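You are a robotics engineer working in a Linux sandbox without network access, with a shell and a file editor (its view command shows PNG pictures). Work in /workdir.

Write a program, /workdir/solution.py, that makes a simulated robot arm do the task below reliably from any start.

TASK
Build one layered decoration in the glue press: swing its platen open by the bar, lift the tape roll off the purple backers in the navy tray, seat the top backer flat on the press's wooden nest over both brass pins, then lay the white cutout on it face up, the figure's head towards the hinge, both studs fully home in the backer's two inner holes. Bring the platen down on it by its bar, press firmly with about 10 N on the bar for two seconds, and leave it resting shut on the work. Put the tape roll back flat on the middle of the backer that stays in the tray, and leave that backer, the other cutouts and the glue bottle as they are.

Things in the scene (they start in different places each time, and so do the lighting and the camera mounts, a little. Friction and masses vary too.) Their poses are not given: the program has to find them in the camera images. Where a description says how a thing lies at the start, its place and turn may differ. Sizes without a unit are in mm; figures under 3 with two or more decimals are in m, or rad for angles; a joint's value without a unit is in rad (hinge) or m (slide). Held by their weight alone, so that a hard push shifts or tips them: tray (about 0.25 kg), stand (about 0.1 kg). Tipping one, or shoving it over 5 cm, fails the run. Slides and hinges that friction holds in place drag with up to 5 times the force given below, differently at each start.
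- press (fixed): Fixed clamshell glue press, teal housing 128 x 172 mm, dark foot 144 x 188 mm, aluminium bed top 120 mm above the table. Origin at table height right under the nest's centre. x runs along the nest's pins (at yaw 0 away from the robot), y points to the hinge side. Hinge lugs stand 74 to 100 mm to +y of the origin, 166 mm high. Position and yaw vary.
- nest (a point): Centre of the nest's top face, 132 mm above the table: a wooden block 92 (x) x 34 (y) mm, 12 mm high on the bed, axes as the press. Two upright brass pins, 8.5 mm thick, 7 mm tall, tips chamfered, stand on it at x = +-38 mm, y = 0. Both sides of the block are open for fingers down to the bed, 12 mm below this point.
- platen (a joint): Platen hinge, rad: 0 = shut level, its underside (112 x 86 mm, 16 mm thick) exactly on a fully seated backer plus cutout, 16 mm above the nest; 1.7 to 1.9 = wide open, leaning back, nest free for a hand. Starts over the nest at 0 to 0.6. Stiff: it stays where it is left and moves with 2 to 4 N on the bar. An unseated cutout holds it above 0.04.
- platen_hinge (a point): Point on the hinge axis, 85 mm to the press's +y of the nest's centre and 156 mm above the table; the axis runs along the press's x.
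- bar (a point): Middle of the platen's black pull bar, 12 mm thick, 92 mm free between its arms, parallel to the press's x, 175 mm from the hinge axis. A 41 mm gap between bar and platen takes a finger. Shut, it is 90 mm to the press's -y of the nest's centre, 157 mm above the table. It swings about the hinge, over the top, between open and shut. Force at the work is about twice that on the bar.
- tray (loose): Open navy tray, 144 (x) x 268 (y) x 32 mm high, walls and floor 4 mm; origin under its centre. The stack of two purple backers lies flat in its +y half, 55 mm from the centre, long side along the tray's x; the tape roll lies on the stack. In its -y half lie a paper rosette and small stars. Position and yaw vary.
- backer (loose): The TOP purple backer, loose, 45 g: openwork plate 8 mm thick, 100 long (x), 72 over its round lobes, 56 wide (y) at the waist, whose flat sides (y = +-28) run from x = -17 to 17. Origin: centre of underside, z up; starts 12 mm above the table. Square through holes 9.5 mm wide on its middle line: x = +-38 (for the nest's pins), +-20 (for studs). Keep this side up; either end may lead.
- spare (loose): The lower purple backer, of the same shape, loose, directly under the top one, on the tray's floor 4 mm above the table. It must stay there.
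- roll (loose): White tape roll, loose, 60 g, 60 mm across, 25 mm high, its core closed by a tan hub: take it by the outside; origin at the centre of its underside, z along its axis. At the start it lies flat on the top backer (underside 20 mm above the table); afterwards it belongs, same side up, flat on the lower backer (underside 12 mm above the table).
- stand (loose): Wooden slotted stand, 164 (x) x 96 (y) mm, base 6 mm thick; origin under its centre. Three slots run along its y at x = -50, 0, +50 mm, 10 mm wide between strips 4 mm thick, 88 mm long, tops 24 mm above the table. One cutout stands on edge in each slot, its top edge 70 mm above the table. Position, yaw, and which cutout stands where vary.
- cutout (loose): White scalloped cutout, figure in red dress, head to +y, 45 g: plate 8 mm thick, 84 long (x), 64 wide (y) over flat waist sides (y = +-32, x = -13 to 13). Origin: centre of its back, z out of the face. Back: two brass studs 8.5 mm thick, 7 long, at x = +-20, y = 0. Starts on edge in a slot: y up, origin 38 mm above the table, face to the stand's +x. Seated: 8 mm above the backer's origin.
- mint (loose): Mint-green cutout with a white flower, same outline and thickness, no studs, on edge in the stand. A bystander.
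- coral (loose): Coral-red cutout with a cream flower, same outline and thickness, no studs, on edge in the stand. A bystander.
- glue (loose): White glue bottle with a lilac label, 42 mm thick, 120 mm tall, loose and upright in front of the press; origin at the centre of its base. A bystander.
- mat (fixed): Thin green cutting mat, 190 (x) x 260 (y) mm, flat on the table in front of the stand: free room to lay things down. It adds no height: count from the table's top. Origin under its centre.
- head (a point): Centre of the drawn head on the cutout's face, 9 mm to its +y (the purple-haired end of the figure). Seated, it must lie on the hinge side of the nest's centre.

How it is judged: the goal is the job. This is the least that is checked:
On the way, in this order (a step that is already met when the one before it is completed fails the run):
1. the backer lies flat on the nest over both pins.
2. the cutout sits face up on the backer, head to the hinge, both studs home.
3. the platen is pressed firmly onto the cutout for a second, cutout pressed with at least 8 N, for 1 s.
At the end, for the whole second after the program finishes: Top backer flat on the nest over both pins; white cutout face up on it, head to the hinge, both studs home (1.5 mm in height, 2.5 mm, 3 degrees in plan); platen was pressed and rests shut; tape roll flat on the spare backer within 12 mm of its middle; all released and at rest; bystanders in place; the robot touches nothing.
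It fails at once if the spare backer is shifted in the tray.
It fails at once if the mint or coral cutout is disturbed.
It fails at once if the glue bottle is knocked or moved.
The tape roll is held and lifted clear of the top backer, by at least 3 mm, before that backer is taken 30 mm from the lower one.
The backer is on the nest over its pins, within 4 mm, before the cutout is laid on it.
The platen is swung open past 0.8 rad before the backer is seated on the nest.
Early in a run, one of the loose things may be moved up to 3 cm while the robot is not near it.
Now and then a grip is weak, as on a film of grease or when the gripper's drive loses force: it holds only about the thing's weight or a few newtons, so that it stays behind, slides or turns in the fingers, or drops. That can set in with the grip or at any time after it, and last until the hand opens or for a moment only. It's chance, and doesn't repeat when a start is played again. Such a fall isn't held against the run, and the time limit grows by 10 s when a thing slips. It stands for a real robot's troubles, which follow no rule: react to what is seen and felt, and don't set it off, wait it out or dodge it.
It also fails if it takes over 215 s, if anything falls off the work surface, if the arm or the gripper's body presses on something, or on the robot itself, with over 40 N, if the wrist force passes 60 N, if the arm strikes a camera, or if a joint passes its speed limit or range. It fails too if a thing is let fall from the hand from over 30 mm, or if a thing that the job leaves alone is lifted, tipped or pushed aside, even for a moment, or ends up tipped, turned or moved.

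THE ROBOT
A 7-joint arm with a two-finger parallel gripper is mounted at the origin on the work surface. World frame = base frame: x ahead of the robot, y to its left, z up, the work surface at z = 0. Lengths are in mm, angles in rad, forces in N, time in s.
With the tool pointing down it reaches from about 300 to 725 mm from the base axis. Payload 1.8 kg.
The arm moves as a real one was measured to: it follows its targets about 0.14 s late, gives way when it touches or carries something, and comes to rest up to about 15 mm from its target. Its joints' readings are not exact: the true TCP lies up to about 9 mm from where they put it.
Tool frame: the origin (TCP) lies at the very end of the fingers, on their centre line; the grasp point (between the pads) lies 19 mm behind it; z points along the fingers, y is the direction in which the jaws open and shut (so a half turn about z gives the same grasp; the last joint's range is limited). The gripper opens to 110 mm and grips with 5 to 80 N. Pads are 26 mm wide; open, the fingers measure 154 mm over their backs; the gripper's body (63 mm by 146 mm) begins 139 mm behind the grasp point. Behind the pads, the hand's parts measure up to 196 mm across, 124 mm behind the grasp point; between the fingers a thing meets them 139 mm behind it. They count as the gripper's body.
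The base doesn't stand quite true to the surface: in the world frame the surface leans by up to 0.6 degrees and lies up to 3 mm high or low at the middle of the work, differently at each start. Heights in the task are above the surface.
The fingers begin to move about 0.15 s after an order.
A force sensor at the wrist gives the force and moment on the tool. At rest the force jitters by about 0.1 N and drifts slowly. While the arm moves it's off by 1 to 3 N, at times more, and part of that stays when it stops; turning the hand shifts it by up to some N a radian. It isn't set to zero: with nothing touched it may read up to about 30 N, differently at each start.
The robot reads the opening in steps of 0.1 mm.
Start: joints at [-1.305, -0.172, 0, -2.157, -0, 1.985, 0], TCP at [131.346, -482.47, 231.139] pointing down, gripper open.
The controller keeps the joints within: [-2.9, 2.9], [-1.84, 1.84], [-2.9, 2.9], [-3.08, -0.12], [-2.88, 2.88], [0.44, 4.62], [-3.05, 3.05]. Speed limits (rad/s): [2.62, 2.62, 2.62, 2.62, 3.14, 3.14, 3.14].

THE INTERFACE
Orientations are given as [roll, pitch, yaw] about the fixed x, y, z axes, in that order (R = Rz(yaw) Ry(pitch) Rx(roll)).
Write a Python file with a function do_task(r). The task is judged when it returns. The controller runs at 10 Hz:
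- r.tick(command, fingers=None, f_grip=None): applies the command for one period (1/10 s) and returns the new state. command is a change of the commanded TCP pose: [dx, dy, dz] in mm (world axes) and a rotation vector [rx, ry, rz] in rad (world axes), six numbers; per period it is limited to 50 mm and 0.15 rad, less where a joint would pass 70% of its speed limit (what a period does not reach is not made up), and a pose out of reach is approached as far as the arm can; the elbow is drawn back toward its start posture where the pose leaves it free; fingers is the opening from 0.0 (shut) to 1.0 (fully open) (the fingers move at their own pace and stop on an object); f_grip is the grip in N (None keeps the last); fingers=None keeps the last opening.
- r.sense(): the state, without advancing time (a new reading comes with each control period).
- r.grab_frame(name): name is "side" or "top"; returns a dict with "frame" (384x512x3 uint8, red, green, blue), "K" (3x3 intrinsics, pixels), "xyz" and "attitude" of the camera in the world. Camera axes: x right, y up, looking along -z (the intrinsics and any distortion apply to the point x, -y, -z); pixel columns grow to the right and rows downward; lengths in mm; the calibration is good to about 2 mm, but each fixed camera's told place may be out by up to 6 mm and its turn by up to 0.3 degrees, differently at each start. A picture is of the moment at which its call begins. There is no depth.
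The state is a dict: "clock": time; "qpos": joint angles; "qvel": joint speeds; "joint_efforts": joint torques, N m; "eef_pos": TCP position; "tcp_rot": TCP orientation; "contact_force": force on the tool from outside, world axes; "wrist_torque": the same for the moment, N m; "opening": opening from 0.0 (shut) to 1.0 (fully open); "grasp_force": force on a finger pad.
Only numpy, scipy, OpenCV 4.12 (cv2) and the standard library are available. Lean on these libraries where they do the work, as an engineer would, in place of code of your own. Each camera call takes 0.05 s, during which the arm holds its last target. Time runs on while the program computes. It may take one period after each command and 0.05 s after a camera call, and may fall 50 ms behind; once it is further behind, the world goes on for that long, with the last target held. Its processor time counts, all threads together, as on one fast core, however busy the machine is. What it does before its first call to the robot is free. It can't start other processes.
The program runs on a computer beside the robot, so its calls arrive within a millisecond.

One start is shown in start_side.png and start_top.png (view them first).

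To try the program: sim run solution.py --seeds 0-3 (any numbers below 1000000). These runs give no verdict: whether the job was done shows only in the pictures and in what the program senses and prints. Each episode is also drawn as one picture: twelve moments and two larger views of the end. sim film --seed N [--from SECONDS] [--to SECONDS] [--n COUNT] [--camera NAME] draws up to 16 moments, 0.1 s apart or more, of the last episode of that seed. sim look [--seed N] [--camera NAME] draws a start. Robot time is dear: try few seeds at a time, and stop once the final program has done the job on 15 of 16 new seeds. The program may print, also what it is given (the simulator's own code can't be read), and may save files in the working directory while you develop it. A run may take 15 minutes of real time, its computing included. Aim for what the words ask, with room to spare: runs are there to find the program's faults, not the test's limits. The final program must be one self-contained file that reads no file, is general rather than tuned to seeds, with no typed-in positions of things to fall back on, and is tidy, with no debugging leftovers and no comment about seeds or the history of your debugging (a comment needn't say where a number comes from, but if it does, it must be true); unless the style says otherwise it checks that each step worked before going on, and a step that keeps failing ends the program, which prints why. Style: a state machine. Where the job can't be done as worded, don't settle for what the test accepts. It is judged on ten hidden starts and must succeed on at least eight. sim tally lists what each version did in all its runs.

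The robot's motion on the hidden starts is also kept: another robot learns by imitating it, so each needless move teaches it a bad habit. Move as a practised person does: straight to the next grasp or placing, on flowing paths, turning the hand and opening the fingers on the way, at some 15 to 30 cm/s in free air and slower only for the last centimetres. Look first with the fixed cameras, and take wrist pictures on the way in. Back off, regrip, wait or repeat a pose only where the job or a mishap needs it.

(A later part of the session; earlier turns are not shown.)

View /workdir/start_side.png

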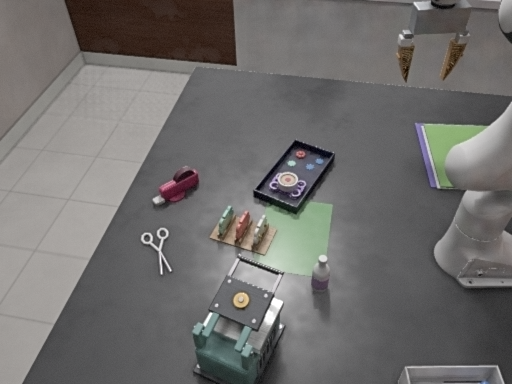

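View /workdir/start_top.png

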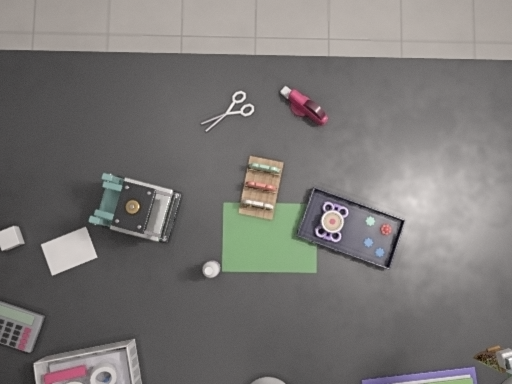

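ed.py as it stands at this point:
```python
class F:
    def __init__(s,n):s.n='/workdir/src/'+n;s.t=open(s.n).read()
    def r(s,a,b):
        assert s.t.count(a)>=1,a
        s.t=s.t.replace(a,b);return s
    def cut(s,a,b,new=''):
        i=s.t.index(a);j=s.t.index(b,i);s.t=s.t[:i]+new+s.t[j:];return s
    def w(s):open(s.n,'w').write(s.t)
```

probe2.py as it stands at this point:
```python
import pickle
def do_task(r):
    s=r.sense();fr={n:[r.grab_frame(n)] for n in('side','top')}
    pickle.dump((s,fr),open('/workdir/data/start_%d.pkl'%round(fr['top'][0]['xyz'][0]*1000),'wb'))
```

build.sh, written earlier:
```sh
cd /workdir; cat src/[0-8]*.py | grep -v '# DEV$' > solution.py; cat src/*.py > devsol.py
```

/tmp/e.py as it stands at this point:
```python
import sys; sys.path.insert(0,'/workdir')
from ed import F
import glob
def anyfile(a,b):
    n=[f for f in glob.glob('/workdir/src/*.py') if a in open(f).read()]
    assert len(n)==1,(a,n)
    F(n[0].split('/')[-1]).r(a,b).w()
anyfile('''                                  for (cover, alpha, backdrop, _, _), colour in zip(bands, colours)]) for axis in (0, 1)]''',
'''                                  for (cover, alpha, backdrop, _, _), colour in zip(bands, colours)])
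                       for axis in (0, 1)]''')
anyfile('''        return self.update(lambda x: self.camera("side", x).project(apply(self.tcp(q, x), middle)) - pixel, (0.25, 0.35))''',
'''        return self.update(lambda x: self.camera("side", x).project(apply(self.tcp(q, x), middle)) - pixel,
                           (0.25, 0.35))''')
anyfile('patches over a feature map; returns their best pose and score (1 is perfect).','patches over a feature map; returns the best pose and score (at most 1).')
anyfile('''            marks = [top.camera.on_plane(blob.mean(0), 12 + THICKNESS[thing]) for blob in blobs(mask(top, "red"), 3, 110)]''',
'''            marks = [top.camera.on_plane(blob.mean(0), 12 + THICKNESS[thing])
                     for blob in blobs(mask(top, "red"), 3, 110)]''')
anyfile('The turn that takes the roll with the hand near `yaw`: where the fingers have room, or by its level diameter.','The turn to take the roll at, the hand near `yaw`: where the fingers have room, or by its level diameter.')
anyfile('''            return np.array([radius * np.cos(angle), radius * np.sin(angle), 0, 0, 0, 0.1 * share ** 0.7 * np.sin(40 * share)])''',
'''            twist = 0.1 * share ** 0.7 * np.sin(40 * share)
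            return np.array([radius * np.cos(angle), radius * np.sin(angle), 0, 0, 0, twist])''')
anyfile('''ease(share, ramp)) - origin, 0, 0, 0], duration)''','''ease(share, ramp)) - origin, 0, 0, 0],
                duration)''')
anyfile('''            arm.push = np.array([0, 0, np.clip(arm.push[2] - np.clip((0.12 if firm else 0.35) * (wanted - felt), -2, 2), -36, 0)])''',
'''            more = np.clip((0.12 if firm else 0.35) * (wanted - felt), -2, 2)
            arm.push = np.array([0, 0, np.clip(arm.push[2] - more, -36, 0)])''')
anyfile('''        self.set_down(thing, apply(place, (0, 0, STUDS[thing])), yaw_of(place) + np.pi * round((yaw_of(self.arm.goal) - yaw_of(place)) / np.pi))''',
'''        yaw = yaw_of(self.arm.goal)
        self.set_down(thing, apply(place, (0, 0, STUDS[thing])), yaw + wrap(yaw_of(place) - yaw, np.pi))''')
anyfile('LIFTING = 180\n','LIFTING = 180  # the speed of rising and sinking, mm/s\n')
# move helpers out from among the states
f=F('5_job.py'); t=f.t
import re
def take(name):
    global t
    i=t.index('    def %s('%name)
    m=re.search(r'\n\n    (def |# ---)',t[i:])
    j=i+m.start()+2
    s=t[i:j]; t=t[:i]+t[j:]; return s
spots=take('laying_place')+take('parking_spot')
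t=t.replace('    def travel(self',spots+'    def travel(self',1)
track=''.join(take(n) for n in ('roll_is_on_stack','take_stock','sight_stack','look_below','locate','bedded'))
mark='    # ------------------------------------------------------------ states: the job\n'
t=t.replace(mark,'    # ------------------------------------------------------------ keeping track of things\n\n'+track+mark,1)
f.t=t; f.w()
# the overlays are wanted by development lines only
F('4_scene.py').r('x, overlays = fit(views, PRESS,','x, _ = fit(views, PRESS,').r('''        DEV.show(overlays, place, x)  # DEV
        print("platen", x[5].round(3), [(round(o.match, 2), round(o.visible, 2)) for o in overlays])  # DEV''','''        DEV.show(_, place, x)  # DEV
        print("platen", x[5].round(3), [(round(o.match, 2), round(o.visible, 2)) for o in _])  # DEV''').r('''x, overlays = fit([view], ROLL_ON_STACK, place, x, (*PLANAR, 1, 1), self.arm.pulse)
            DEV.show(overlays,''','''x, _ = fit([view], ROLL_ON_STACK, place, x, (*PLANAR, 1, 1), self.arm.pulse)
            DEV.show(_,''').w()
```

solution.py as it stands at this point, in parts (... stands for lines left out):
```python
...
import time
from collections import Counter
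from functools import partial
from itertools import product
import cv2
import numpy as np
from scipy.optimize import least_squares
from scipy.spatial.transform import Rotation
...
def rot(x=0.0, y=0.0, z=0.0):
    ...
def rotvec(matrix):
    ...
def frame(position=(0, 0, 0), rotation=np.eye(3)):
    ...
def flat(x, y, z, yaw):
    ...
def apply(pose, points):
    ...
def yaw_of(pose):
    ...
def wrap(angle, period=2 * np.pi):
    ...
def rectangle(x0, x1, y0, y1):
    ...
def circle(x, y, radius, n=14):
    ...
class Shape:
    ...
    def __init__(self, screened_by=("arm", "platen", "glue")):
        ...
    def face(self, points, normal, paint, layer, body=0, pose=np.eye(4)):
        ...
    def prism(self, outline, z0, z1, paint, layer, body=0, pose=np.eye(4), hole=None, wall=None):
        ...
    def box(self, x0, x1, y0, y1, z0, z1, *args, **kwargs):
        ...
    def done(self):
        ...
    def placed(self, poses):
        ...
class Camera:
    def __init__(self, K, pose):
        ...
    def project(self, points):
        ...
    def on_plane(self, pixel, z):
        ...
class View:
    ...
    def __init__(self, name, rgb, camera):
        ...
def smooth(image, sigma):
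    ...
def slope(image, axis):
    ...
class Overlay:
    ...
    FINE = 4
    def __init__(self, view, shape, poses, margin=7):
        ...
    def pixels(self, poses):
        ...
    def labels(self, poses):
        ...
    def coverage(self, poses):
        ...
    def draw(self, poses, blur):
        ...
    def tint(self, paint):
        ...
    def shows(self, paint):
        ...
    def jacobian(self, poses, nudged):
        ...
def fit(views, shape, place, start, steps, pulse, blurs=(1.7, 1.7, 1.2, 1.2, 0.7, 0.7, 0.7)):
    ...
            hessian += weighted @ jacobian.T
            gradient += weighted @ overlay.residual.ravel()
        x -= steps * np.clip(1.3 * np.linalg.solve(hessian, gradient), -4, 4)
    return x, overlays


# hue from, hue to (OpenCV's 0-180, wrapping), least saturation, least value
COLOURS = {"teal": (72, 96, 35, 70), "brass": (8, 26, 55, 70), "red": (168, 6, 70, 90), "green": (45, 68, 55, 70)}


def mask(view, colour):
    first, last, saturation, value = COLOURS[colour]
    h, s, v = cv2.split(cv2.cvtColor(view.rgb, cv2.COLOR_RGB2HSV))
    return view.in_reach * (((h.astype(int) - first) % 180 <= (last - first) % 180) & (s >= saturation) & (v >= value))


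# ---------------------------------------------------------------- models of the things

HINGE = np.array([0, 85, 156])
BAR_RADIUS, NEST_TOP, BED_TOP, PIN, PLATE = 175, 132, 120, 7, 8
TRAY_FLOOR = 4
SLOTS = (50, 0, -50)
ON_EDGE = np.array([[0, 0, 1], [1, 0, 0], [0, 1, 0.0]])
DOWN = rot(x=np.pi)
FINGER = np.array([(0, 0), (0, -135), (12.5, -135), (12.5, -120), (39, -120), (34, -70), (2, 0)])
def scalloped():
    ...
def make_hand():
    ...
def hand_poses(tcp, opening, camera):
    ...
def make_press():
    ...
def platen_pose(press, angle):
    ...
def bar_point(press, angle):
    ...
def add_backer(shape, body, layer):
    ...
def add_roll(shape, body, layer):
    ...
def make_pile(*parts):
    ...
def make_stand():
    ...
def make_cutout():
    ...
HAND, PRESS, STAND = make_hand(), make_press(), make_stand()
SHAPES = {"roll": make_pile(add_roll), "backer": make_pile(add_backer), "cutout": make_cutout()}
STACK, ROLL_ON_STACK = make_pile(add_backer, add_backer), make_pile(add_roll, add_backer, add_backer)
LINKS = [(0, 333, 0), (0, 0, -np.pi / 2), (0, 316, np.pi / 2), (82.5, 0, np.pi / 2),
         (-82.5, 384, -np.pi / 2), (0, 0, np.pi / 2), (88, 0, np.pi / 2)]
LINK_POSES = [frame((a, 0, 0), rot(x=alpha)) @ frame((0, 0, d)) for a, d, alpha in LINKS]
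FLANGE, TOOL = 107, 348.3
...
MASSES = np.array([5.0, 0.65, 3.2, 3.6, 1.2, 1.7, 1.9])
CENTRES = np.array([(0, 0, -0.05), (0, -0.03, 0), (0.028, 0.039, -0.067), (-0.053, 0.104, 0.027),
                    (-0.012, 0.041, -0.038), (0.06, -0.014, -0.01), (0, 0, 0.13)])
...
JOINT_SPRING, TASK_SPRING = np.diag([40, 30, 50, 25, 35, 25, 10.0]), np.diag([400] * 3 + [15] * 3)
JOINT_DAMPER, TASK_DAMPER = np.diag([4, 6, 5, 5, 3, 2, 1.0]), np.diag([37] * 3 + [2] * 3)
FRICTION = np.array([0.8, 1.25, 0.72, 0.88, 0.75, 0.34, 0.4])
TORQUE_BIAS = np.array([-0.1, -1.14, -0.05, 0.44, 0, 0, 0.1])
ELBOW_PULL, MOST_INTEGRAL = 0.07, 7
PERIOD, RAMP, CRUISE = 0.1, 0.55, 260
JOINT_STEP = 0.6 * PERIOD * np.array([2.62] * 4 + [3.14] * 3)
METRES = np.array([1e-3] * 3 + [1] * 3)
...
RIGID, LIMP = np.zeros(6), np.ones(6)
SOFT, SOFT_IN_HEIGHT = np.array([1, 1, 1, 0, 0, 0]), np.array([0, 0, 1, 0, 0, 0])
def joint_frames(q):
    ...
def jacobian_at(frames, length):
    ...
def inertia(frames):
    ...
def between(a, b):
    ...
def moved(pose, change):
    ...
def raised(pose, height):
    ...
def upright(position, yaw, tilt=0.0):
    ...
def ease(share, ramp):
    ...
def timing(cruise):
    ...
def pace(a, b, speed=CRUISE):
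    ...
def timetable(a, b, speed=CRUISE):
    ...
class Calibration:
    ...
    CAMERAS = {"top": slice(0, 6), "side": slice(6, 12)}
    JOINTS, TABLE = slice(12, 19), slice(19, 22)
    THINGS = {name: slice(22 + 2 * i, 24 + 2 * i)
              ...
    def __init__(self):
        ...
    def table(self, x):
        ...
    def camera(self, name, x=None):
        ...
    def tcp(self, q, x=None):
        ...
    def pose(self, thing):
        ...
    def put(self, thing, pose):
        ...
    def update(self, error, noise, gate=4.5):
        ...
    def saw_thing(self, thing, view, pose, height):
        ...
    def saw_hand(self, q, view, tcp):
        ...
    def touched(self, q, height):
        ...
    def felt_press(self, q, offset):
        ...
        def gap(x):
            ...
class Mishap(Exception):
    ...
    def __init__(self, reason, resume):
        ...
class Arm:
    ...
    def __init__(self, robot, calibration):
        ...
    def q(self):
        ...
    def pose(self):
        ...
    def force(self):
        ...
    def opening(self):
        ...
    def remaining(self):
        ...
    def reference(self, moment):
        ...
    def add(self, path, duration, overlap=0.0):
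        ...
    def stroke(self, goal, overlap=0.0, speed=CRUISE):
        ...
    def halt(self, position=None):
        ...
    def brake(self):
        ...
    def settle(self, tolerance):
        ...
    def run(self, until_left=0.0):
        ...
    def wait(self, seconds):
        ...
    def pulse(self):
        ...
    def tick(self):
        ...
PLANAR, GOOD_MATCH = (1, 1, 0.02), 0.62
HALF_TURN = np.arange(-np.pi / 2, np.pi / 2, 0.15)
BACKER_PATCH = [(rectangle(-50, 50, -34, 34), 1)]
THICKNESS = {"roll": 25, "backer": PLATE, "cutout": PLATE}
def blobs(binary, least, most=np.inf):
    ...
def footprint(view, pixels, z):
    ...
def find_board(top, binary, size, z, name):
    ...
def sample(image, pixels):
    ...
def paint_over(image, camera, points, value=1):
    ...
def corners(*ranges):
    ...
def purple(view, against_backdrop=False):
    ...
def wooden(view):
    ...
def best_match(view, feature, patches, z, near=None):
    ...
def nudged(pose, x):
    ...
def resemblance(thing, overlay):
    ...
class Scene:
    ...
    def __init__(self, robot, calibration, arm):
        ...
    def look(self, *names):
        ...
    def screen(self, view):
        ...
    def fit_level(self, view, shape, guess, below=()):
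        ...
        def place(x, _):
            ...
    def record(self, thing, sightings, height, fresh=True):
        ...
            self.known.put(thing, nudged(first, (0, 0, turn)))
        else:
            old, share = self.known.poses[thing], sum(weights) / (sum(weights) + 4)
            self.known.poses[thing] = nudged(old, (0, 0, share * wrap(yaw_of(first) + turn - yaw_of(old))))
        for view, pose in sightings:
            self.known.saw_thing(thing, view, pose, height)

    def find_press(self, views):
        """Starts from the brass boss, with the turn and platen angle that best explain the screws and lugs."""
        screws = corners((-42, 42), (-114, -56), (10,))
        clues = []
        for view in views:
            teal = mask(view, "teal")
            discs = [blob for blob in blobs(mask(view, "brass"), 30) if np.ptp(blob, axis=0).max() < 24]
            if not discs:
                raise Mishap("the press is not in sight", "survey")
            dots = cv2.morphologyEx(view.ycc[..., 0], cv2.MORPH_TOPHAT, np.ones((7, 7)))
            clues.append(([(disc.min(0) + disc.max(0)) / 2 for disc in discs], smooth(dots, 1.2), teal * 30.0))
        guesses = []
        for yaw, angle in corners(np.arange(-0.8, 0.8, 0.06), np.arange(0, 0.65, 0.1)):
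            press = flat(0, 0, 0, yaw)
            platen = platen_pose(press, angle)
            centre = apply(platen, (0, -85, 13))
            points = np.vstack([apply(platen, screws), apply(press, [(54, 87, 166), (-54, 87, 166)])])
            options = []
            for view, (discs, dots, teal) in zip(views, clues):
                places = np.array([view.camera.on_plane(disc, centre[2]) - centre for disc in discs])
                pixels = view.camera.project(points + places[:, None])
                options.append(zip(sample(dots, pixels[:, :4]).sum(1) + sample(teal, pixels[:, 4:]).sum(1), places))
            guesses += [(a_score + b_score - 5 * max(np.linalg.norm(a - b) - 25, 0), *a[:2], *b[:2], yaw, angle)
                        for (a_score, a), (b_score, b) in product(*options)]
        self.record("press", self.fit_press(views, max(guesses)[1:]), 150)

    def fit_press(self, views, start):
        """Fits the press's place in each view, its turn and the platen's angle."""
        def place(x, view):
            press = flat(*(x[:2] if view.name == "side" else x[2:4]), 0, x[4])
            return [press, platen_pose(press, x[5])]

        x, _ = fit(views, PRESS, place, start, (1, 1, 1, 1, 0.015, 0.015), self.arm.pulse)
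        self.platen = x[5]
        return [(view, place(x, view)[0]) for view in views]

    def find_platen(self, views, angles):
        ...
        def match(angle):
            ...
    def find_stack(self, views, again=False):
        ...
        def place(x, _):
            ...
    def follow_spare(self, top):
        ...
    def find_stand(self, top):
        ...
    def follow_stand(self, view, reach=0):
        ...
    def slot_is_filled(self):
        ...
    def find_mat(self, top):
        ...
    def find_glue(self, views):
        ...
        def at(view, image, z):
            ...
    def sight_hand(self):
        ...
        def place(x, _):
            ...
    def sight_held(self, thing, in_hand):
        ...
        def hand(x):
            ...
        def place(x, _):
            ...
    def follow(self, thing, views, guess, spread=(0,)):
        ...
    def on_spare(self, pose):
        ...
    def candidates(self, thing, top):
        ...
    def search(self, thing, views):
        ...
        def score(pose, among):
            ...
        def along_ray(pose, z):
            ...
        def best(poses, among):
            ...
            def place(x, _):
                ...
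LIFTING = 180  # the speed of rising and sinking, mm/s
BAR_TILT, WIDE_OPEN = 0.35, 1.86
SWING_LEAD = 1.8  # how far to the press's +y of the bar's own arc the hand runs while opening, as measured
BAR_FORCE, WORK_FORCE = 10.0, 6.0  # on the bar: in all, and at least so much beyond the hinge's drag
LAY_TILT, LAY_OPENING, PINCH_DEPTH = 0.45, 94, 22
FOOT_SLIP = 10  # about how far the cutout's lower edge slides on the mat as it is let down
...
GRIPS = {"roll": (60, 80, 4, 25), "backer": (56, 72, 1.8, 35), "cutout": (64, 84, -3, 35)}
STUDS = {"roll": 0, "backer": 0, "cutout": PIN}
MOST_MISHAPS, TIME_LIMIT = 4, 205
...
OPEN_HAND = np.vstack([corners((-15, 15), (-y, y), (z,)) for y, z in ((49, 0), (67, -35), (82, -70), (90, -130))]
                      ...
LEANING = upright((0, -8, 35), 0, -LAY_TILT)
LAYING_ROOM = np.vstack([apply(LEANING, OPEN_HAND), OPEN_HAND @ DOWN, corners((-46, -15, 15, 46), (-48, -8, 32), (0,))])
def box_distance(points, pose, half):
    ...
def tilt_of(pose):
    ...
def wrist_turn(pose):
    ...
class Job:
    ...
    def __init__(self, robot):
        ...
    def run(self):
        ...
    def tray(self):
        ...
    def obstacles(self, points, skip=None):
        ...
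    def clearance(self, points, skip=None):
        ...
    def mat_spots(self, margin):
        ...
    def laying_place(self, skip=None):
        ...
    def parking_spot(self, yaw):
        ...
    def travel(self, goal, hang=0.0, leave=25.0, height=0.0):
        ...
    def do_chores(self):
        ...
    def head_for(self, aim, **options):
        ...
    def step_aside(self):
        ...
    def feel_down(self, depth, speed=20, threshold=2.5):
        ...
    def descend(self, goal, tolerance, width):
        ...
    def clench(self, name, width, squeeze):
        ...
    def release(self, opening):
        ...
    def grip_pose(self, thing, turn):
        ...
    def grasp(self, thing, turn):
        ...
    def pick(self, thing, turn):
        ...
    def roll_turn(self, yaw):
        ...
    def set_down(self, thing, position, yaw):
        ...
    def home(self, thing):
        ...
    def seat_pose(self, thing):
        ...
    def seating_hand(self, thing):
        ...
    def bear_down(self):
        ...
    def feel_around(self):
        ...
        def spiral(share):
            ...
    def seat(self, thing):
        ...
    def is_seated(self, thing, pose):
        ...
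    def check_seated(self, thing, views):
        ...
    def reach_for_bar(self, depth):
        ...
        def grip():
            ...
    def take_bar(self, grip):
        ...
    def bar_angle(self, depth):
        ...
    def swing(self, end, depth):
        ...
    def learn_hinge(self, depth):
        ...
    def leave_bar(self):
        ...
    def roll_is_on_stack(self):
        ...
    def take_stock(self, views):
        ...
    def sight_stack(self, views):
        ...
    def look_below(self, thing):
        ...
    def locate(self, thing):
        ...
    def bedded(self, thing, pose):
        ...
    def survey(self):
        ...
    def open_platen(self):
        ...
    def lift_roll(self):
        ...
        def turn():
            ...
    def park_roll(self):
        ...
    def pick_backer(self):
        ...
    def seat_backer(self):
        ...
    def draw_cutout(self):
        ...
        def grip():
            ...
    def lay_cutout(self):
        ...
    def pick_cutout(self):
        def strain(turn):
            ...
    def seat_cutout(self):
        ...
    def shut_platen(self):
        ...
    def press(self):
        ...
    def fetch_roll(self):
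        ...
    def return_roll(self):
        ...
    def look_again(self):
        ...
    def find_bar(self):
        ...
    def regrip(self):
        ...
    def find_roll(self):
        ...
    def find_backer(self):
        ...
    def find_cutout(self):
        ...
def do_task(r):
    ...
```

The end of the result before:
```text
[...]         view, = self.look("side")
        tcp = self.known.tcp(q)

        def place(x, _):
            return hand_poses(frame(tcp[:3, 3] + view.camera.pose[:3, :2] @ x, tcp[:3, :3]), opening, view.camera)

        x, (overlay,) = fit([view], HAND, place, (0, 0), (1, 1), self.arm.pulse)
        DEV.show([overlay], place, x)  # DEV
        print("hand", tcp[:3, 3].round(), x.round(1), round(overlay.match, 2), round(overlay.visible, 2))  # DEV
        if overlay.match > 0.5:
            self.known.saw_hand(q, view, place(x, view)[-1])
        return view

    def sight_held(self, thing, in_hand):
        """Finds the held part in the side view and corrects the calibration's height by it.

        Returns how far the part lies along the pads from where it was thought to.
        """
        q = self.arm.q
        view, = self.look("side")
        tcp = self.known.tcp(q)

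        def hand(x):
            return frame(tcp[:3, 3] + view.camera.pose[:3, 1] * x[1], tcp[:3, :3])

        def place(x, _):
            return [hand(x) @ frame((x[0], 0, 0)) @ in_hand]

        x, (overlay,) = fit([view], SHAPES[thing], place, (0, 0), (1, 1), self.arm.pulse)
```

```bash
cd /workdir && cat > /tmp/e.py <<'EOF'
import sys; sys.path.insert(0,'/workdir')
from ed import F
F('1_vis.py').r('"brass": (8, 26, 55, 70)','"brass": (8, 35, 55, 35)').r('''def mask(view, colour):
    first, last, saturation, value = COLOURS[colour]
''','''def mask(view, colour, vividness=1.0):
    first, last, saturation, value = COLOURS[colour]
''').r('''    return view.in_reach * (((h.astype(int) - first) % 180 <= (last - first) % 180) & (s >= saturation) & (v >= value))''',
'''    in_hue = (h.astype(int) - first) % 180 <= (last - first) % 180
    return view.in_reach * (in_hue & (s >= vividness * saturation) & (v >= value))''').w()
F('4_scene.py').cut('    def find_press(','    def fit_press(','''    def find_press(self, views):
        """Starts from the brass boss, with the turn and platen angle that best explain the screws and lugs.

        Glare can bleach the boss, so paler discs are tried too, and each view also tries the other's discs.
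        """
        screws = corners((-42, 42), (-114, -56), (10,))
        discs = [(view.camera, pixel) for view in views for pixel in np.unique(np.reshape(
            [(blob.min(0) + blob.max(0)) / 2 for vividness in (1.0, 0.7, 0.45)
             for blob in blobs(mask(view, "brass", vividness), 40) if np.ptp(blob, axis=0).max() < 26], (-1, 2)), axis=0)]
        if not discs:
            raise Mishap("the press is not in sight", "survey")
        clues = [(view.camera, smooth(cv2.morphologyEx(view.ycc[..., 0], cv2.MORPH_TOPHAT, np.ones((7, 7))), 1.2),
                  mask(view, "teal") * 30.0) for view in views]
        guesses = []
        for angle in np.arange(0, 0.65, 0.1):
            height = apply(platen_pose(frame(), angle), (0, -85, 13))[2]
            bosses = np.array([camera.on_plane(pixel, height) for camera, pixel in discs])
            discord = 5 * np.maximum(np.linalg.norm(bosses[:, None] - bosses, axis=-1) - 25, 0)
            for yaw in np.arange(-0.8, 0.8, 0.06):
                press = flat(0, 0, 0, yaw)
                platen = platen_pose(press, angle)
                places = bosses - apply(platen, (0, -85, 13))
                points = np.vstack([apply(platen, screws), apply(press, [(54, 87, 166), (-54, 87, 166)])])
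                side, top = (sample(dots, pixels[:, :4]).sum(1) + sample(teal, pixels[:, 4:]).sum(1)
                             for camera, dots, teal in clues for pixels in [camera.project(points + places[:, None])])
                scores = side[:, None] + top - discord
                i, j = np.unravel_index(np.argmax(scores), scores.shape)
                guesses.append((scores[i, j], *places[i, :2], *places[j, :2], yaw, angle))
        self.record("press", self.fit_press(views, max(guesses)[1:]), 150)

''').w()
EOF
python3 sv.py > /tmp/old.txt 2>&1; cp src/4_scene.py /tmp/4_old.py; python3 /tmp/e.py; sh build.sh; grep -n "product" solution.py; sim run probe2.py --seeds 124-171 | tail -1; python3 sv.py > /tmp/new.txt 2>&1; cat /tmp/new.txt
```

```text
10:from itertools import product
48 run
129902 pl 0.41 [0.95, 1.0, 0.95, 1.0] |st 0.37 |mis 20 23 |red [-18.  10.  72.] 0.91 |gl [434. 120.] 4845.1 |park 74.0 27.0 |lay [297.39 29.05 0.7 428.26 -3.29 0. ] [297.39 27.16 0.7 428.26 -3.29 0. ] |upd [2.65 0.31 0.3 ] 1.24
615040 pl 0.495 [0.96, 1.0, 0.94, 1.0] |st 0.33 |mis 17 20 |red [-16.  13.  66.] 0.94 |gl [393. 215.] 4121.0 |park 22.0 47.0 |lay [185.74 25.08 0.7 447.72 50.2 0. ] [185.74 25.08 0.7 447.72 50.2 0. ] |upd [3.16 1.06 0.11] 1.22
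326273 pl 0.016 [0.96, 1.0, 0.94, 1.0] |st 0.35 |mis 17 18 |red [-10.  12.  61.] 0.93 |gl [352. 155.] 6915.7 |park 22.0 26.0 |lay [233.8 25.08 0.55 402.18 -19.7 0. ] [233.8 25.08 0.55 402.18 -19.7 0. ] |upd [2.06 0.93 0.44] 1.07
878145 pl 0.241 [0.95, 1.0, 0.94, 1.0] |st 0.40 |mis 20 18 |red [-14.  12.  65.] 0.9 |gl [446. 143.] 5316.4 |park 48.0 31.0 |lay [231.85 25.08 0.7 472.46 -2.4 0. ] [231.85 25.08 0.7 472.46 -2.4 0. ] |upd [2.32 0.95 0.55] 1.17
845145 pl 0.476 [0.95, 1.0, 0.96, 1.0] |st 0.37 |mis 19 20 |red [-13.   9.  56.] 0.94 |gl [431. 126.] 2509.4 |park 26.0 33.0 |lay [291.12 28.64 0.7 416.59 15.41 0. ] [291.12 28.64 0.7 416.59 15.41 0. ] |upd [1.6  1.22 0.42] 1.37
397920 pl 0.561 [0.97, 1.0, 0.95, 1.0] |st 0.34 |mis 18 21 |red [-18.   8.  65.] 0.92 |gl [404. 138.] 4483.5 |park 24.0 36.0 |lay [257.34 25.08 0.85 454.47 3.34 0. ] [257.34 25.08 0.85 454.47 3.34 0. ] |upd [0.4  0.81 0.37] 1.32
702212 pl 0.001 [0.94, 1.0, 0.97, 1.0] |st 0.28 |mis 12 28 |red [-7. 10. 62.] 0.93 |gl [410. 123.] 4775.4 |park 23.0 27.0 |lay [277.23 25.32 0.55 396.15 -0.18 0. ] [277.23 25.32 0.55 396.15 -0.18 0. ] |upd [1.84 0.92 0.5 ] 1.15
251046 pl 0.528 [0.95, 1.0, 0.95, 1.0] |st 0.36 |mis 18 19 |red [-18.   8.  69.] 0.88 |gl [419. 147.] 3032.5 |park 33.0 27.0 |lay [246.6 24.81 0.7 437. 22.17 0. ] [246.6 24.81 0.7 437. 22.17 0. ] |upd [1.61 0.67 0.16] 1.23
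421146 pl 0.225 [0.96, 1.0, 0.94, 1.0] |st 0.44 |mis 16 18 |red [-7. 11. 65.] 0.9 |gl [424. 146.] 3535.5 |park 31.0 25.0 |lay [344.1 29.19 0.4 394.45 -33.4 0. ] [351.99 24.61 0.4 394.45 -33.4 0. ] |upd [3.04 1.44 0.23] 1.31
424166 pl 0.248 [0.97, 1.0, 0.94, 1.0] |st 0.29 |mis 15 25 |red [-12.  11.  61.] 0.94 |gl [424. 199.] 3029.6 |park 26.0 135.0 |lay [205.28 31.93 0.7 421.41 83.72 0. ] [205.28 31.93 0.7 421.41 83.72 0. ] |upd [1.92 1.14 0.42] 1.13
425348 pl 0.161 [0.94, 1.0, 0.96, 1.0] |st 0.32 |mis 12 21 |red [-18.   7.  68.] 0.91 |gl [397. 172.] 3511.1 |park 23.0 29.0 |lay [246.83 30.6 0.7 494.82 10.44 0. ] [246.83 28.53 0.7 494.82 10.44 0. ] |upd [2.84 1.45 0.3 ] 1.30
426698 pl 0.078 [0.95, 1.0, 0.95, 1.0] |st 0.29 |mis 10 23 |red [-20.   8.  63.] 0.91 |gl [359.  98.] 4837.9 |park 110.0 24.0 |lay [325.14 26.8 0.4 399.92 -82.65 0. ] [342.24 24.14 0.4 399.92 -82.65 0. ] |upd [1.72 1.26 0.65] 1.17
427082 pl 0.593 [0.96, 1.0, 0.96, 1.0] |st 0.36 |mis 17 27 |red [-15.  14.  61.] 0.95 |gl [399. 169.] 4014.7 |park 24.0 29.0 |lay [244.16 24.82 0.7 488.42 10.96 0. ] [244.16 24.82 0.7 488.42 10.96 0. ] |upd [7.63 1.36 0.15] 1.24
427473 pl 0.177 [0.95, 1.0, 0.95, 1.0] |st 0.34 |mis 14 20 |red [-13.   9.  53.] 0.91 |gl [427. 143.] 4451.6 |park 30.0 29.0 |lay [225.72 25.08 0.7 445.68 5.85 0. ] [225.72 25.08 0.7 445.68 5.85 0. ] |upd [2.6  1.66 0.56] 1.18
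427564 pl 0.539 [0.97, 1.0, 0.95, 1.0] |st 0.42 |mis 20 21 |red [-18.   9.  68.] 0.94 |gl [403. 162.] 4001.2 |park 26.0 27.0 |lay [236.14 25.08 0.7 476.56 -0.99 0. ] [236.14 25.08 0.7 476.56 -0.99 0. ] |upd [4.32 0.81 0.31] 1.21
427586 pl 0.353 [0.95, 1.0, 0.96, 1.0] |st 0.39 |mis 15 27 |red [-14.   7.  69.] 0.94 |gl [415. 162.] 4768.7 |park 26.0 56.0 |lay [240.95 29.55 0.7 396.03 50.05 0. ] [240.95 29.55 0.7 396.03 50.05 0. ] |upd [0.71 1.47 0.38] 1.22
429889 pl 0.376 [0.97, 1.0, 0.95, 1.0] |st 0.28 |mis 22 15 |red [-15.  10.  59.] 0.96 |gl [413. 164.] 3436.0 |park 39.0 30.0 |lay [217.55 25.08 0.7 487.3 1.23 0. ] [217.55 25.08 0.7 487.3 1.23 0. ] |upd [1.13 0.62 0.29] 1.25
429960 pl 0.065 [0.97, 1.0, 0.95, 1.0] |st 0.39 |mis 20 24 |red [-14.  12.  67.] 0.95 |gl [382. 169.] 4480.6 |park 27.0 34.0 |lay [230.77 27.12 0.7 480.33 11.58 0. ] [230.77 27.12 0.7 480.33 11.58 0. ] |upd [6.25 0.98 0.24] 1.11
430385 pl 0.181 [0.96, 1.0, 0.95, 1.0] |st 0.37 |mis 23 17 |red [-11.  11.  61.] 0.94 |gl [387. 160.] 2780.6 |park 22.0 45.0 |lay [234.95 25.65 0.7 480.87 1.38 0. ] [234.95 25.65 0.7 480.87 1.38 0. ] |upd [3.74 1.82 0.45] 1.18
431188 pl 0.465 [0.95, 1.0, 0.96, 1.0] |st 0.41 |mis 13 19 |red [-17.   9.  64.] 0.9 |gl [390. 156.] 1780.8 |park 22.0 35.0 |lay [327.74 18.5 0.7 400.4 34.68 0. ] [327.74 18.5 0.7 400.4 34.68 0. ] |upd [1.09 0.53 0.15] 1.08
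431190 pl 0.329 [0.96, 1.0, 0.94, 1.0] |st 0.34 |mis 18 19 |red [-14.   9.  57.] 0.94 |gl [407. 109.] 3265.5 |park 74.0 25.0 |lay [229.97 25.08 0.7 445.54 -46. 0. ] [229.97 25.08 0.7 445.54 -46. 0. ] |upd [2.   1.41 0.55] 1.24
432621 pl 0.14 [0.95, 1.0, 0.97, 1.0] |st 0.33 |mis 20 26 |red [-17.  10.  70.] 0.94 |gl [367. 178.] 6468.0 |park 24.0 31.0 |lay [234.76 29.66 0.7 472.76 21.35 0. ] [234.76 29.66 0.7 472.76 21.35 0. ] |upd [5.73 1.46 0.3 ] 1.20
432880 pl 0.339 [0.96, 1.0, 0.96, 1.0] |st 0.33 |mis 17 25 |red [-12.  11.  69.] 0.91 |gl [417. 130.] 3480.9 |park 26.0 49.0 |lay [250.89 25.92 0.7 414.88 2.49 0. ] [250.89 25.92 0.7 414.88 2.49 0. ] |upd [2.18 0.94 0.28] 1.31
434370 pl 0.409 [0.96, 1.0, 0.97, 1.0] |st 0.30 |mis 19 24 |red [-14.  13.  55.] 0.92 |gl [376. 157.] 784.48 |park 24.0 59.0 |lay [258.01 31.7 0.7 485.59 -0.03 0. ] [258.01 31.7 0.7 485.59 -0.03 0. ] |upd [4.07 0.14 0.05] 1.44
434749 pl 0.105 [0.95, 1.0, 0.97, 1.0] |st 0.32 |mis 12 17 |red [-16.   7.  65.] 0.95 |gl [401. 162.] 2716.1 |park 29.0 28.0 |lay [212.06 25.08 0.7 427.13 23.21 0. ] [212.06 25.08 0.7 427.13 23.21 0. ] |upd [3.79 0.33 0.25] 1.26
434913 pl 0.079 [0.94, 1.0, 0.97, 1.0] |st 0.31 |mis 19 29 |red [-17.  10.  70.] 0.92 |gl [439. 117.] 4913.2 |park 88.0 27.0 |lay [238.18 25.08 0.7 464.83 -26.13 0. ] [238.18 25.08 0.7 464.83 -26.13 0. ] |upd [6.34 0.57 0.33] 1.16
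435094 pl 0.261 [0.96, 1.0, 0.97, 1.0] |st 0.35 |mis 15 17 |red [-14.  13.  64.] 0.91 |gl [398. 114.] 3396.5 |park 42.0 30.0 |lay [253.16 24.45 0.7 419.9 -12.97 0. ] [253.16 24.45 0.7 419.9 -12.97 0. ] |upd [1.66 0.22 0.06] 1.19
436034 pl 0.308 [0.95, 1.0, 0.94, 1.0] |st 0.35 |mis 15 18 |red [-16.   8.  65.] 0.89 |gl [426. 130.] 4840.4 |park 26.0 25.0 |lay [248.96 24.38 0.7 415.77 3.11 0. ] [248.96 24.38 0.7 415.77 3.11 0. ] |upd [3.74 0.85 0.06] 1.45
436209 pl 0.211 [0.96, 1.0, 0.95, 1.0] |st 0.28 |mis 17 26 |red [-18.  11.  59.] 0.91 |gl [362. 118.] 3823.7 |park 23.0 30.0 |lay [258.55 24.49 0.7 471.44 -27.24 0. ] [258.55 24.49 0.7 471.44 -27.24 0. ] |upd [3.7  0.44 0.32] 1.07
436615 pl 0.117 [0.97, 1.0, 0.95, 1.0] |st 0.37 |mis 13 22 |red [-12.  13.  60.] 0.95 |gl [378. 133.] 4041.7 |park 28.0 25.0 |lay [335.6 25.01 0.4 395.91 -45.98 0. ] [344.14 24.57 0.4 395.91 -45.98 0. ] |upd [3.24 0.21 0.12] 1.19
436931 pl 0.316 [0.95, 1.0, 0.93, 1.0] |st 0.38 |mis 15 20 |red [-13.  13.  64.] 0.91 |gl [371. 167.] 4226.2 |park 27.0 32.0 |lay [267.17 25.81 0.7 421.3 -8.03 0. ] [267.17 25.81 0.7 421.3 -8.03 0. ] |upd [4.87 0.7  0.27] 1.21
437353 pl 0.196 [0.96, 1.0, 0.94, 1.0] |st 0.42 |mis 16 16 |red [-17.  10.  65.] 0.91 |gl [386. 164.] 4180.8 |park 89.0 26.0 |lay [246.06 26.41 0.7 459.4 -25.34 0. ] [246.06 26.41 0.7 459.4 -25.34 0. ] |upd [1.83 0.81 0.13] 1.35
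437635 pl 0.341 [0.95, 1.0, 0.96, 1.0] |st 0.39 |mis 20 16 |red [-14.  17.  61.] 0.9 |gl [431. 210.] 4935.3 |park 24.0 73.0 |lay [216.21 25.08 0.7 449.38 72.76 0. ] [216.21 25.08 0.7 449.38 72.76 0. ] |upd [1.67 0.39 0.11] 1.35
438119 pl 0.218 [0.97, 1.0, 0.95, 1.0] |st 0.35 |mis 16 27 |red [-11.  11.  56.] 0.96 |gl [394. 121.] 3041.7 |park 30.0 29.0 |lay [490.1 14.91 0.55 399.8 -4.32 0. ] [490.1 14.91 0.55 399.8 -4.32 0. ] |upd [3.99 1.22 0.53] 1.40
438332 pl 0.316 [0.95, 1.0, 0.95, 1.0] |st 0.34 |mis 15 16 |red [-11.  11.  64.] 0.9 |gl [408. 144.] 4099.6 |park 29.0 25.0 |lay [246.16 25.08 0.55 397.64 22.65 0. ] [246.16 25.08 0.55 397.64 22.65 0. ] |upd [4.16 1.42 0.84] 1.29
438528 pl 0.571 [0.96, 1.0, 0.96, 1.0] |st 0.43 |mis 14 24 |red [-16.  10.  64.] 0.9 |gl [351. 155.] 1264.1 |park 40.0 25.0 |lay [245.42 25.53 0.55 405.34 -22.34 0. ] [245.42 25.32 0.55 405.34 -22.34 0. ] |upd [4.68 1.01 0.31] 1.31
438736 pl 0.03 [0.94, 1.0, 0.96, 1.0] |st 0.37 |mis 18 22 |red [-13.  13.  64.] 0.96 |gl [340. 143.] 4025.6 |park 24.0 38.0 |lay [188.8 25.08 0.7 490.17 44.26 0. ] [188.8 25.08 0.7 490.17 44.26 0. ] |upd [3.39 0.72 0.22] 1.40
439077 pl 0.286 [0.94, 1.0, 0.96, 1.0] |st 0.32 |mis 12 24 |red [-15.   9.  54.] 0.94 |gl [394. 143.] 3597.5 |park 35.0 27.0 |lay [230.46 25.08 0.7 416.03 10.5 0. ] [230.46 25.08 0.7 416.03 10.5 0. ] |upd [1.78 0.56 0.46] 1.37
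439643 pl 0.088 [0.95, 1.0, 0.95, 1.0] |st 0.35 |mis 15 23 |red [-22.   6.  69.] 0.9 |gl [363. 174.] 4283.7 |park 33.0 29.0 |lay [361.75 19.13 0.55 397.29 9.18 0. ] [361.75 19.13 0.55 397.29 9.18 0. ] |upd [1.86 0.39 0.19] 1.36
440804 pl 0.035 [0.95, 1.0, 0.97, 1.0] |st 0.35 |mis 11 23 |red [-17.  10.  63.] 0.91 |gl [349. 158.] 5153.5 |park 74.0 30.0 |lay [258.67 25.08 0.85 439.46 0.98 0. ] [258.67 25.08 0.85 439.46 0.98 0. ] |upd [3.93 0.49 0.17] 1.36
441462 pl 0.225 [0.96, 1.0, 0.97, 1.0] |st 0.39 |mis 21 22 |red [-10.  14.  64.] 0.95 |gl [392. 112.] 1353.7 |park 29.0 30.0 |lay [254.47 25.85 0.7 481.1 -49.3 0. ] [254.47 25.85 0.7 481.1 -49.3 0. ] |upd [2.66 0.7  0.04] 1.23
441605 pl 0.055 [0.95, 1.0, 0.96, 1.0] |st 0.28 |mis 15 14 |red [-15.   7.  62.] 0.9 |gl [421. 143.] 4107.4 |park 23.0 30.0 |lay [241.47 25.08 0.7 439.06 10.31 0. ] [241.47 25.08 0.7 439.06 10.31 0. ] |upd [1.8  1.36 0.19] 1.27
442057 pl 0.354 [0.97, 1.0, 0.95, 1.0] |st 0.34 |mis 17 21 |red [-13.  12.  62.] 0.95 |gl [385. 167.] 4090.8 |park 25.0 35.0 |lay [211.16 25.08 0.7 399.82 34.62 0. ] [211.16 25.08 0.7 399.82 34.62 0. ] |upd [3.53 1.04 0.46] 1.16
442577 pl 0.386 [0.95, 1.0, 0.96, 1.0] |st 0.44 |mis 12 20 |red [-14.  11.  64.] 0.91 |gl [386. 135.] 4782.5 |park 23.0 35.0 |lay [231.97 25.08 0.7 432.3 -24.3 0. ] [231.97 25.08 0.7 432.3 -24.3 0. ] |upd [1.58 1.51 0.5 ] 1.98
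443354 pl 0.287 [0.96, 1.0, 0.94, 1.0] |st 0.43 |mis 14 22 |red [-13.  10.  58.] 0.91 |gl [418. 172.] 4330.5 |park 41.0 64.0 |lay [236.59 25.08 0.7 431.18 48.98 0. ] [236.59 25.08 0.7 431.18 48.98 0. ] |upd [2.7  1.24 0.83] 2.12
446415 pl 0.373 [0.94, 1.0, 0.96, 1.0] |st 0.36 |mis 16 24 |red [-21.   8.  73.] 0.94 |gl [371. 169.] 4463.6 |park 27.0 32.0 |lay [221.66 25.44 0.7 485.09 26.48 0. ] [221.66 25.44 0.7 485.09 26.48 0. ] |upd [2.79 1.63 0.39] 2.23
447205 pl 0.231 [0.95, 1.0, 0.96, 1.0] |st 0.46 |mis 17 23 |red [-8. 12. 59.] 0.93 |gl [389. 149.] 456.18 |park 62.0 28.0 |lay [238.45 25.16 0.7 479.93 -49.37 0. ] [238.45 25.16 0.7 479.93 -49.37 0. ] |upd [0.76 0.5  0.3 ] 1.66
447898 pl 0.274 [0.95, 1.0, 0.94, 1.0] |st 0.31 |mis 12 22 |red [-15.  12.  62.] 0.92 |gl [416. 140.] 3764.6 |park 23.0 25.0 |lay [232.25 25.08 0.7 434.43 12.9 0. ] [232.25 25.06 0.7 434.43 12.9 0. ] |upd [4.67 1.29 0.23] 1.74
447915 pl 0.244 [0.96, 1.0, 0.97, 1.0] |st 0.32 |mis 11 18 |red [-13.  11.  59.] 0.91 |gl [363. 136.] 4212.3 |park 39.0 25.0 |lay [564.3 10.48 0.55 400.92 -16.97 0. ] [564.3 10.48 0.55 400.92 -16.97 0. ] |upd [1.56 0.53 0.22] 1.25
448977 pl 0.039 [0.96, 1.0, 0.95, 1.0] |st 0.42 |mis 19 23 |red [-12.  12.  66.] 0.96 |gl [383. 168.] 4262.8 |park 38.0 31.0 |lay [226.27 25.08 0.7 456.75 2.9 0. ] [226.27 25.08 0.7 456.75 2.9 0. ] |upd [3.47 0.54 0.16] 1.60
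449762 pl 0.064 [0.95, 1.0, 0.96, 1.0] |st 0.33 |mis 22 15 |red [-14.  10.  62.] 0.9 |gl [424. 182.] 3884.5 |park 23.0 31.0 |lay [209.15 25.08 0.7 481.85 20.76 0. ] [209.15 25.08 0.7 481.85 20.76 0. ] |upd [3.38 0.61 0.34] 1.58
450812 pl 0.4 [0.95, 1.0, 0.97, 1.0] |st 0.32 |mis 12 30 |red [-17.   7.  67.] 0.92 |gl [429. 133.] 4964.3 |park 29.0 32.0 |lay [228.24 33.4 0.7 410.95 18.1 0. ] [228.24 32.41 0.7 410.95 18.1 0. ] |upd [0.32 0.32 0.13] 2.09
450896 pl 0.159 [0.95, 1.0, 0.97, 1.0] |st 0.34 |mis 18 19 |red [-20.   8.  62.] 0.93 |gl [385. 150.] 1502.3 |park 30.0 42.0 |lay [213.21 31.04 0.7 479.03 -15.26 0. ] [213.21 31.04 0.7 479.03 -15.26 0. ] |upd [3.04 0.71 0.21] 1.83
451452 pl 0.136 [0.95, 1.0, 0.96, 1.0] |st 0.38 |mis 18 21 |red [-13.   9.  63.] 0.9 |gl [395. 124.] 1789.8 |park 66.0 30.0 |lay [239.59 25.65 0.7 468.15 -45.09 0. ] [239.59 25.65 0.7 468.15 -45.09 0. ] |upd [2.02 1.65 0.51] 1.76
451800 pl 0.188 [0.96, 1.0, 0.96, 1.0] |st 0.32 |mis 22 19 |red [-12.  12.  55.] 0.96 |gl [403. 142.] 3840.2 |park 22.0 29.0 |lay [247.28 24.8 0.7 477.2 -20.59 0. ] [247.28 24.8 0.7 477.2 -20.59 0. ] |upd [0.57 0.56 0.34] 1.81
452709 pl 0.028 [0.95, 1.0, 0.96, 1.0] |st 0.34 |mis 16 23 |red [-14.  13.  61.] 0.95 |gl [388. 164.] 3747.5 |park 22.0 45.0 |lay [228.89 25.08 0.7 469.66 0.97 0. ] [228.89 25.08 0.7 469.66 0.97 0. ] |upd [2.9  0.37 0.04] 2.08
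454474 pl 0.06 [0.94, 1.0, 0.97, 1.0] |st 0.31 |mis 15 24 |red [-14.  12.  71.] 0.93 |gl [398. 173.] 4757.3 |park 30.0 25.0 |lay [279.05 31.19 0.55 411.51 -63.41 0. ] [279.05 25.11 0.55 411.51 -63.41 0. ] |upd [4.85 0.84 0.27] 1.32
454596 pl 0.257 [0.97, 1.0, 0.93, 1.0] |st 0.39 |mis 15 17 |red [-17.  12.  64.] 0.92 |gl [430. 100.] 4351.2 |park 27.0 30.0 |lay [251.47 26.85 0.7 428.41 -39.49 0. ] [251.47 26.85 0.7 428.41 -39.49 0. ] |upd [0.78 0.7  0.32] 1.69
455198 pl 0.432 [0.95, 1.0, 0.95, 1.0] |st 0.29 |mis 23 15 |red [-12.  13.  60.] 0.94 |gl [416. 149.] 5488.3 |park 74.0 26.0 |lay [203.8 25.08 0.7 481.94 -16.26 0. ] [203.8 25.08 0.7 481.94 -16.26 0. ] |upd [3.46 1.04 0.24] 1.53
455861 pl 0.055 [0.95, 1.0, 0.96, 1.0] |st 0.37 |mis 15 18 |red [-9. 11. 54.] 0.94 |gl [436. 136.] 2895.7 |park 23.0 34.0 |lay [226.61 30.71 0.7 433.84 7.2 0. ] [226.61 30.71 0.7 433.84 7.2 0. ] |upd [2.16 0.8  0.32] 1.56
459274 pl 0.344 [0.95, 1.0, 0.94, 1.0] |st 0.36 |mis 15 24 |red [-14.  11.  66.] 0.92 |gl [394. 123.] 3216.3 |park 90.0 26.0 |lay [251.61 25.08 0.7 459.01 -41.83 0. ] [251.61 25.08 0.7 459.01 -41.83 0. ] |upd [4.73 0.42 0.36] 1.66
459381 pl 0.192 [0.95, 1.0, 0.95, 1.0] |st 0.32 |mis 11 22 |red [-12.  10.  63.] 0.9 |gl [424. 179.] 4622.0 |park 28.0 62.0 |lay [211.12 29.16 0.7 417.97 64.29 0. ] [211.12 29.16 0.7 417.97 64.29 0. ] |upd [1.92 1.17 0.47] 1.41
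459422 pl 0.298 [0.94, 1.0, 0.96, 1.0] |st 0.29 |mis 17 18 |red [-21.   5.  63.] 0.92 |gl [386. 209.] 5062.1 |park 25.0 54.0 |lay [235.89 25.08 0.7 443.47 45.79 0. ] [235.89 25.08 0.7 443.47 45.79 0. ] |upd [1.02 1.44 0.09] 1.22
459909 pl 0.358 [0.96, 1.0, 0.95, 1.0] |st 0.33 |mis 18 27 |red [-15.   9.  59.] 0.94 |gl [379. 114.] 3307.0 |park 88.0 30.0 |lay [249.97 25.14 0.7 457.1 -59.08 0. ] [249.97 25.14 0.7 457.1 -59.08 0. ] |upd [2.6  0.52 0.48] 1.61
460441 pl 0.119 [0.96, 1.0, 0.95, 1.0] |st 0.33 |mis 18 20 |red [-18.  11.  60.] 0.93 |gl [427. 122.] 5147.4 |park 29.0 29.0 |lay [263.73 25.08 0.7 488.98 -44.63 0. ] [263.73 25.08 0.7 488.98 -44.63 0. ] |upd [3.07 0.77 0.11] 1.62
461564 pl 0.403 [0.96, 1.0, 0.97, 1.0] |st 0.41 |mis 12 27 |red [-14.  11.  61.] 0.92 |gl [373. 161.] 2170.7 |park 22.0 27.0 |lay [254.87 25.08 0.55 395.12 -6.82 0. ] [254.87 25.08 0.55 395.12 -6.82 0. ] |upd [2.09 0.59 0.42] 1.30
461615 pl 0.288 [0.94, 1.0, 0.97, 1.0] |st 0.31 |mis 16 26 |red [-15.  11.  67.] 0.94 |gl [366. 121.] 5286.2 |park 23.0 30.0 |lay [219.91 24.56 0.7 432.39 -39.99 0. ] [219.91 24.56 0.7 432.39 -39.99 0. ] |upd [4.76 0.43 0.18] 1.31
462296 pl 0.168 [0.95, 1.0, 0.97, 1.0] |st 0.34 |mis 22 20 |red [-10.  14.  59.] 0.96 |gl [445. 164.] 2607.9 |park 26.0 27.0 |lay [255.18 25.08 0.7 470.68 22.66 0. ] [255.18 25.08 0.7 470.68 22.66 0. ] |upd [2.65 1.46 0.5 ] 1.61
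463326 pl 0.271 [0.95, 1.0, 0.96, 1.0] |st 0.38 |mis 14 22 |red [-12.  13.  60.] 0.92 |gl [398. 167.] 928.34 |park 22.0 25.0 |lay [250.86 25.08 0.7 436.3 15.73 0. ] [250.86 25.06 0.7 436.3 15.73 0. ] |upd [2.3  0.85 0.26] 1.44
464644 pl 0.071 [0.94, 1.0, 0.97, 1.0] |st 0.37 |mis 13 27 |red [-14.  11.  62.] 0.94 |gl [401. 167.] 4376.4 |park 25.0 27.0 |lay [218.1 25.08 0.7 414.78 39.43 0. ] [218.1 25.08 0.7 414.78 39.43 0. ] |upd [0.22 0.56 0.35] 1.53
464656 pl 0.043 [0.96, 1.0, 0.97, 1.0] |st 0.30 |mis 14 23 |red [-9. 16. 61.] 0.89 |gl [369. 173.] 4150.4 |park 33.0 26.0 |lay [255.17 26.65 0.55 402.35 -23.03 0. ] [255.17 25.62 0.55 402.35 -23.03 0. ] |upd [1.48 0.34 0.18] 1.33
465025 pl 0.479 [0.96, 1.0, 0.96, 1.0] |st 0.41 |mis 12 17 |red [-15.   7.  70.] 0.93 |gl [388. 114.] 4920.4 |park 59.0 26.0 |lay [246. 25.08 0.7 425.45 -42.51 0. ] [246. 25.08 0.7 425.45 -42.51 0. ] |upd [2.29 1.3  0.22] 1.46
465761 pl 0.503 [0.94, 1.0, 0.94, 1.0] |st 0.34 |mis 16 25 |red [-19.   7.  67.] 0.91 |gl [399. 163.] 3092.1 |park 25.0 49.0 |lay [233.69 32. 0.7 397.03 47.45 0. ] [233.69 32. 0.7 397.03 47.45 0. ] |upd [3.54 1.46 0.58] 1.65
467914 pl 0.605 [0.95, 1.0, 0.96, 1.0] |st 0.35 |mis 13 26 |red [-23.   6.  64.] 0.91 |gl [368. 207.] 3066.7 |park 32.0 25.0 |lay [191.51 26.06 0.7 426.28 17.81 0. ] [194.91 29.91 0.7 414.37 29.89 0. ] |upd [1.26 0.86 0.36] 1.61
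468189 pl 0.161 [0.96, 1.0, 0.96, 1.0] |st 0.33 |mis 15 18 |red [-15.  10.  63.] 0.92 |gl [432. 164.] 2532.4 |park 31.0 37.0 |lay [233.17 25.08 0.7 441.81 40.97 0. ] [233.17 25.08 0.7 441.81 40.97 0. ] |upd [1.88 0.69 0.13] 1.72
468639 pl 0.484 [0.95, 1.0, 0.94, 1.0] |st 0.39 |mis 15 18 |red [-11.  12.  63.] 0.93 |gl [428. 171.] 4742.9 |park 30.0 50.0 |lay [240.65 30.63 0.7 426.53 50.79 0. ] [240.65 30.63 0.7 426.53 50.79 0. ] |upd [2.03 0.29 0.48] 1.32
469939 pl 0.424 [0.95, 1.0, 0.96, 1.0] |st 0.30 |mis 18 22 |red [-21.   9.  70.] 0.92 |gl [404. 109.] 1690.8 |park 30.0 37.0 |lay [275.37 25.08 1. 477.72 -22.26 0. ] [275.37 25.08 1. 477.72 -22.26 0. ] |upd [1.74 0.58 0.33] 1.17
470664 pl 0.251 [0.95, 1.0, 0.95, 1.0] |st 0.36 |mis 14 22 |red [-14.  14.  63.] 0.91 |gl [370. 109.] 3828.4 |park 83.0 26.0 |lay [250.95 25.47 0.7 443.62 -60.13 0. ] [250.95 25.47 0.7 443.62 -60.13 0. ] |upd [0.35 1.15 0.74] 1.62
471289 pl 0.613 [0.95, 1.0, 0.95, 1.0] |st 0.43 |mis 15 18 |red [-13.   9.  61.] 0.9 |gl [379. 177.] 4603.1 |park 37.0 27.0 |lay [223.12 25.08 0.7 424.89 20.55 0. ] [223.12 25.08 0.7 424.89 20.55 0. ] |upd [2.09 0.48 0.4 ] 1.56
471690 pl 0.146 [0.97, 1.0, 0.95, 1.0] |st 0.34 |mis 25 19 |red [-11.  12.  64.] 0.95 |gl [362. 215.] 4185.9 |park 27.0 47.0 |lay [199.04 25.23 0.7 484.41 53.63 0. ] [199.04 25.23 0.7 484.41 53.63 0. ] |upd [1.13 1.49 0.22] 1.25
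479605 pl 0.577 [0.95, 1.0, 0.97, 1.0] |st 0.34 |mis 14 23 |red [-9. 12. 62.] 0.96 |gl [428. 188.] 1211.3 |park 27.0 72.0 |lay [225.8 25.42 0.7 414.57 74.93 0. ] [225.8 25.42 0.7 414.57 74.93 0. ] |upd [7.39 0.83 0.11] 1.10
```

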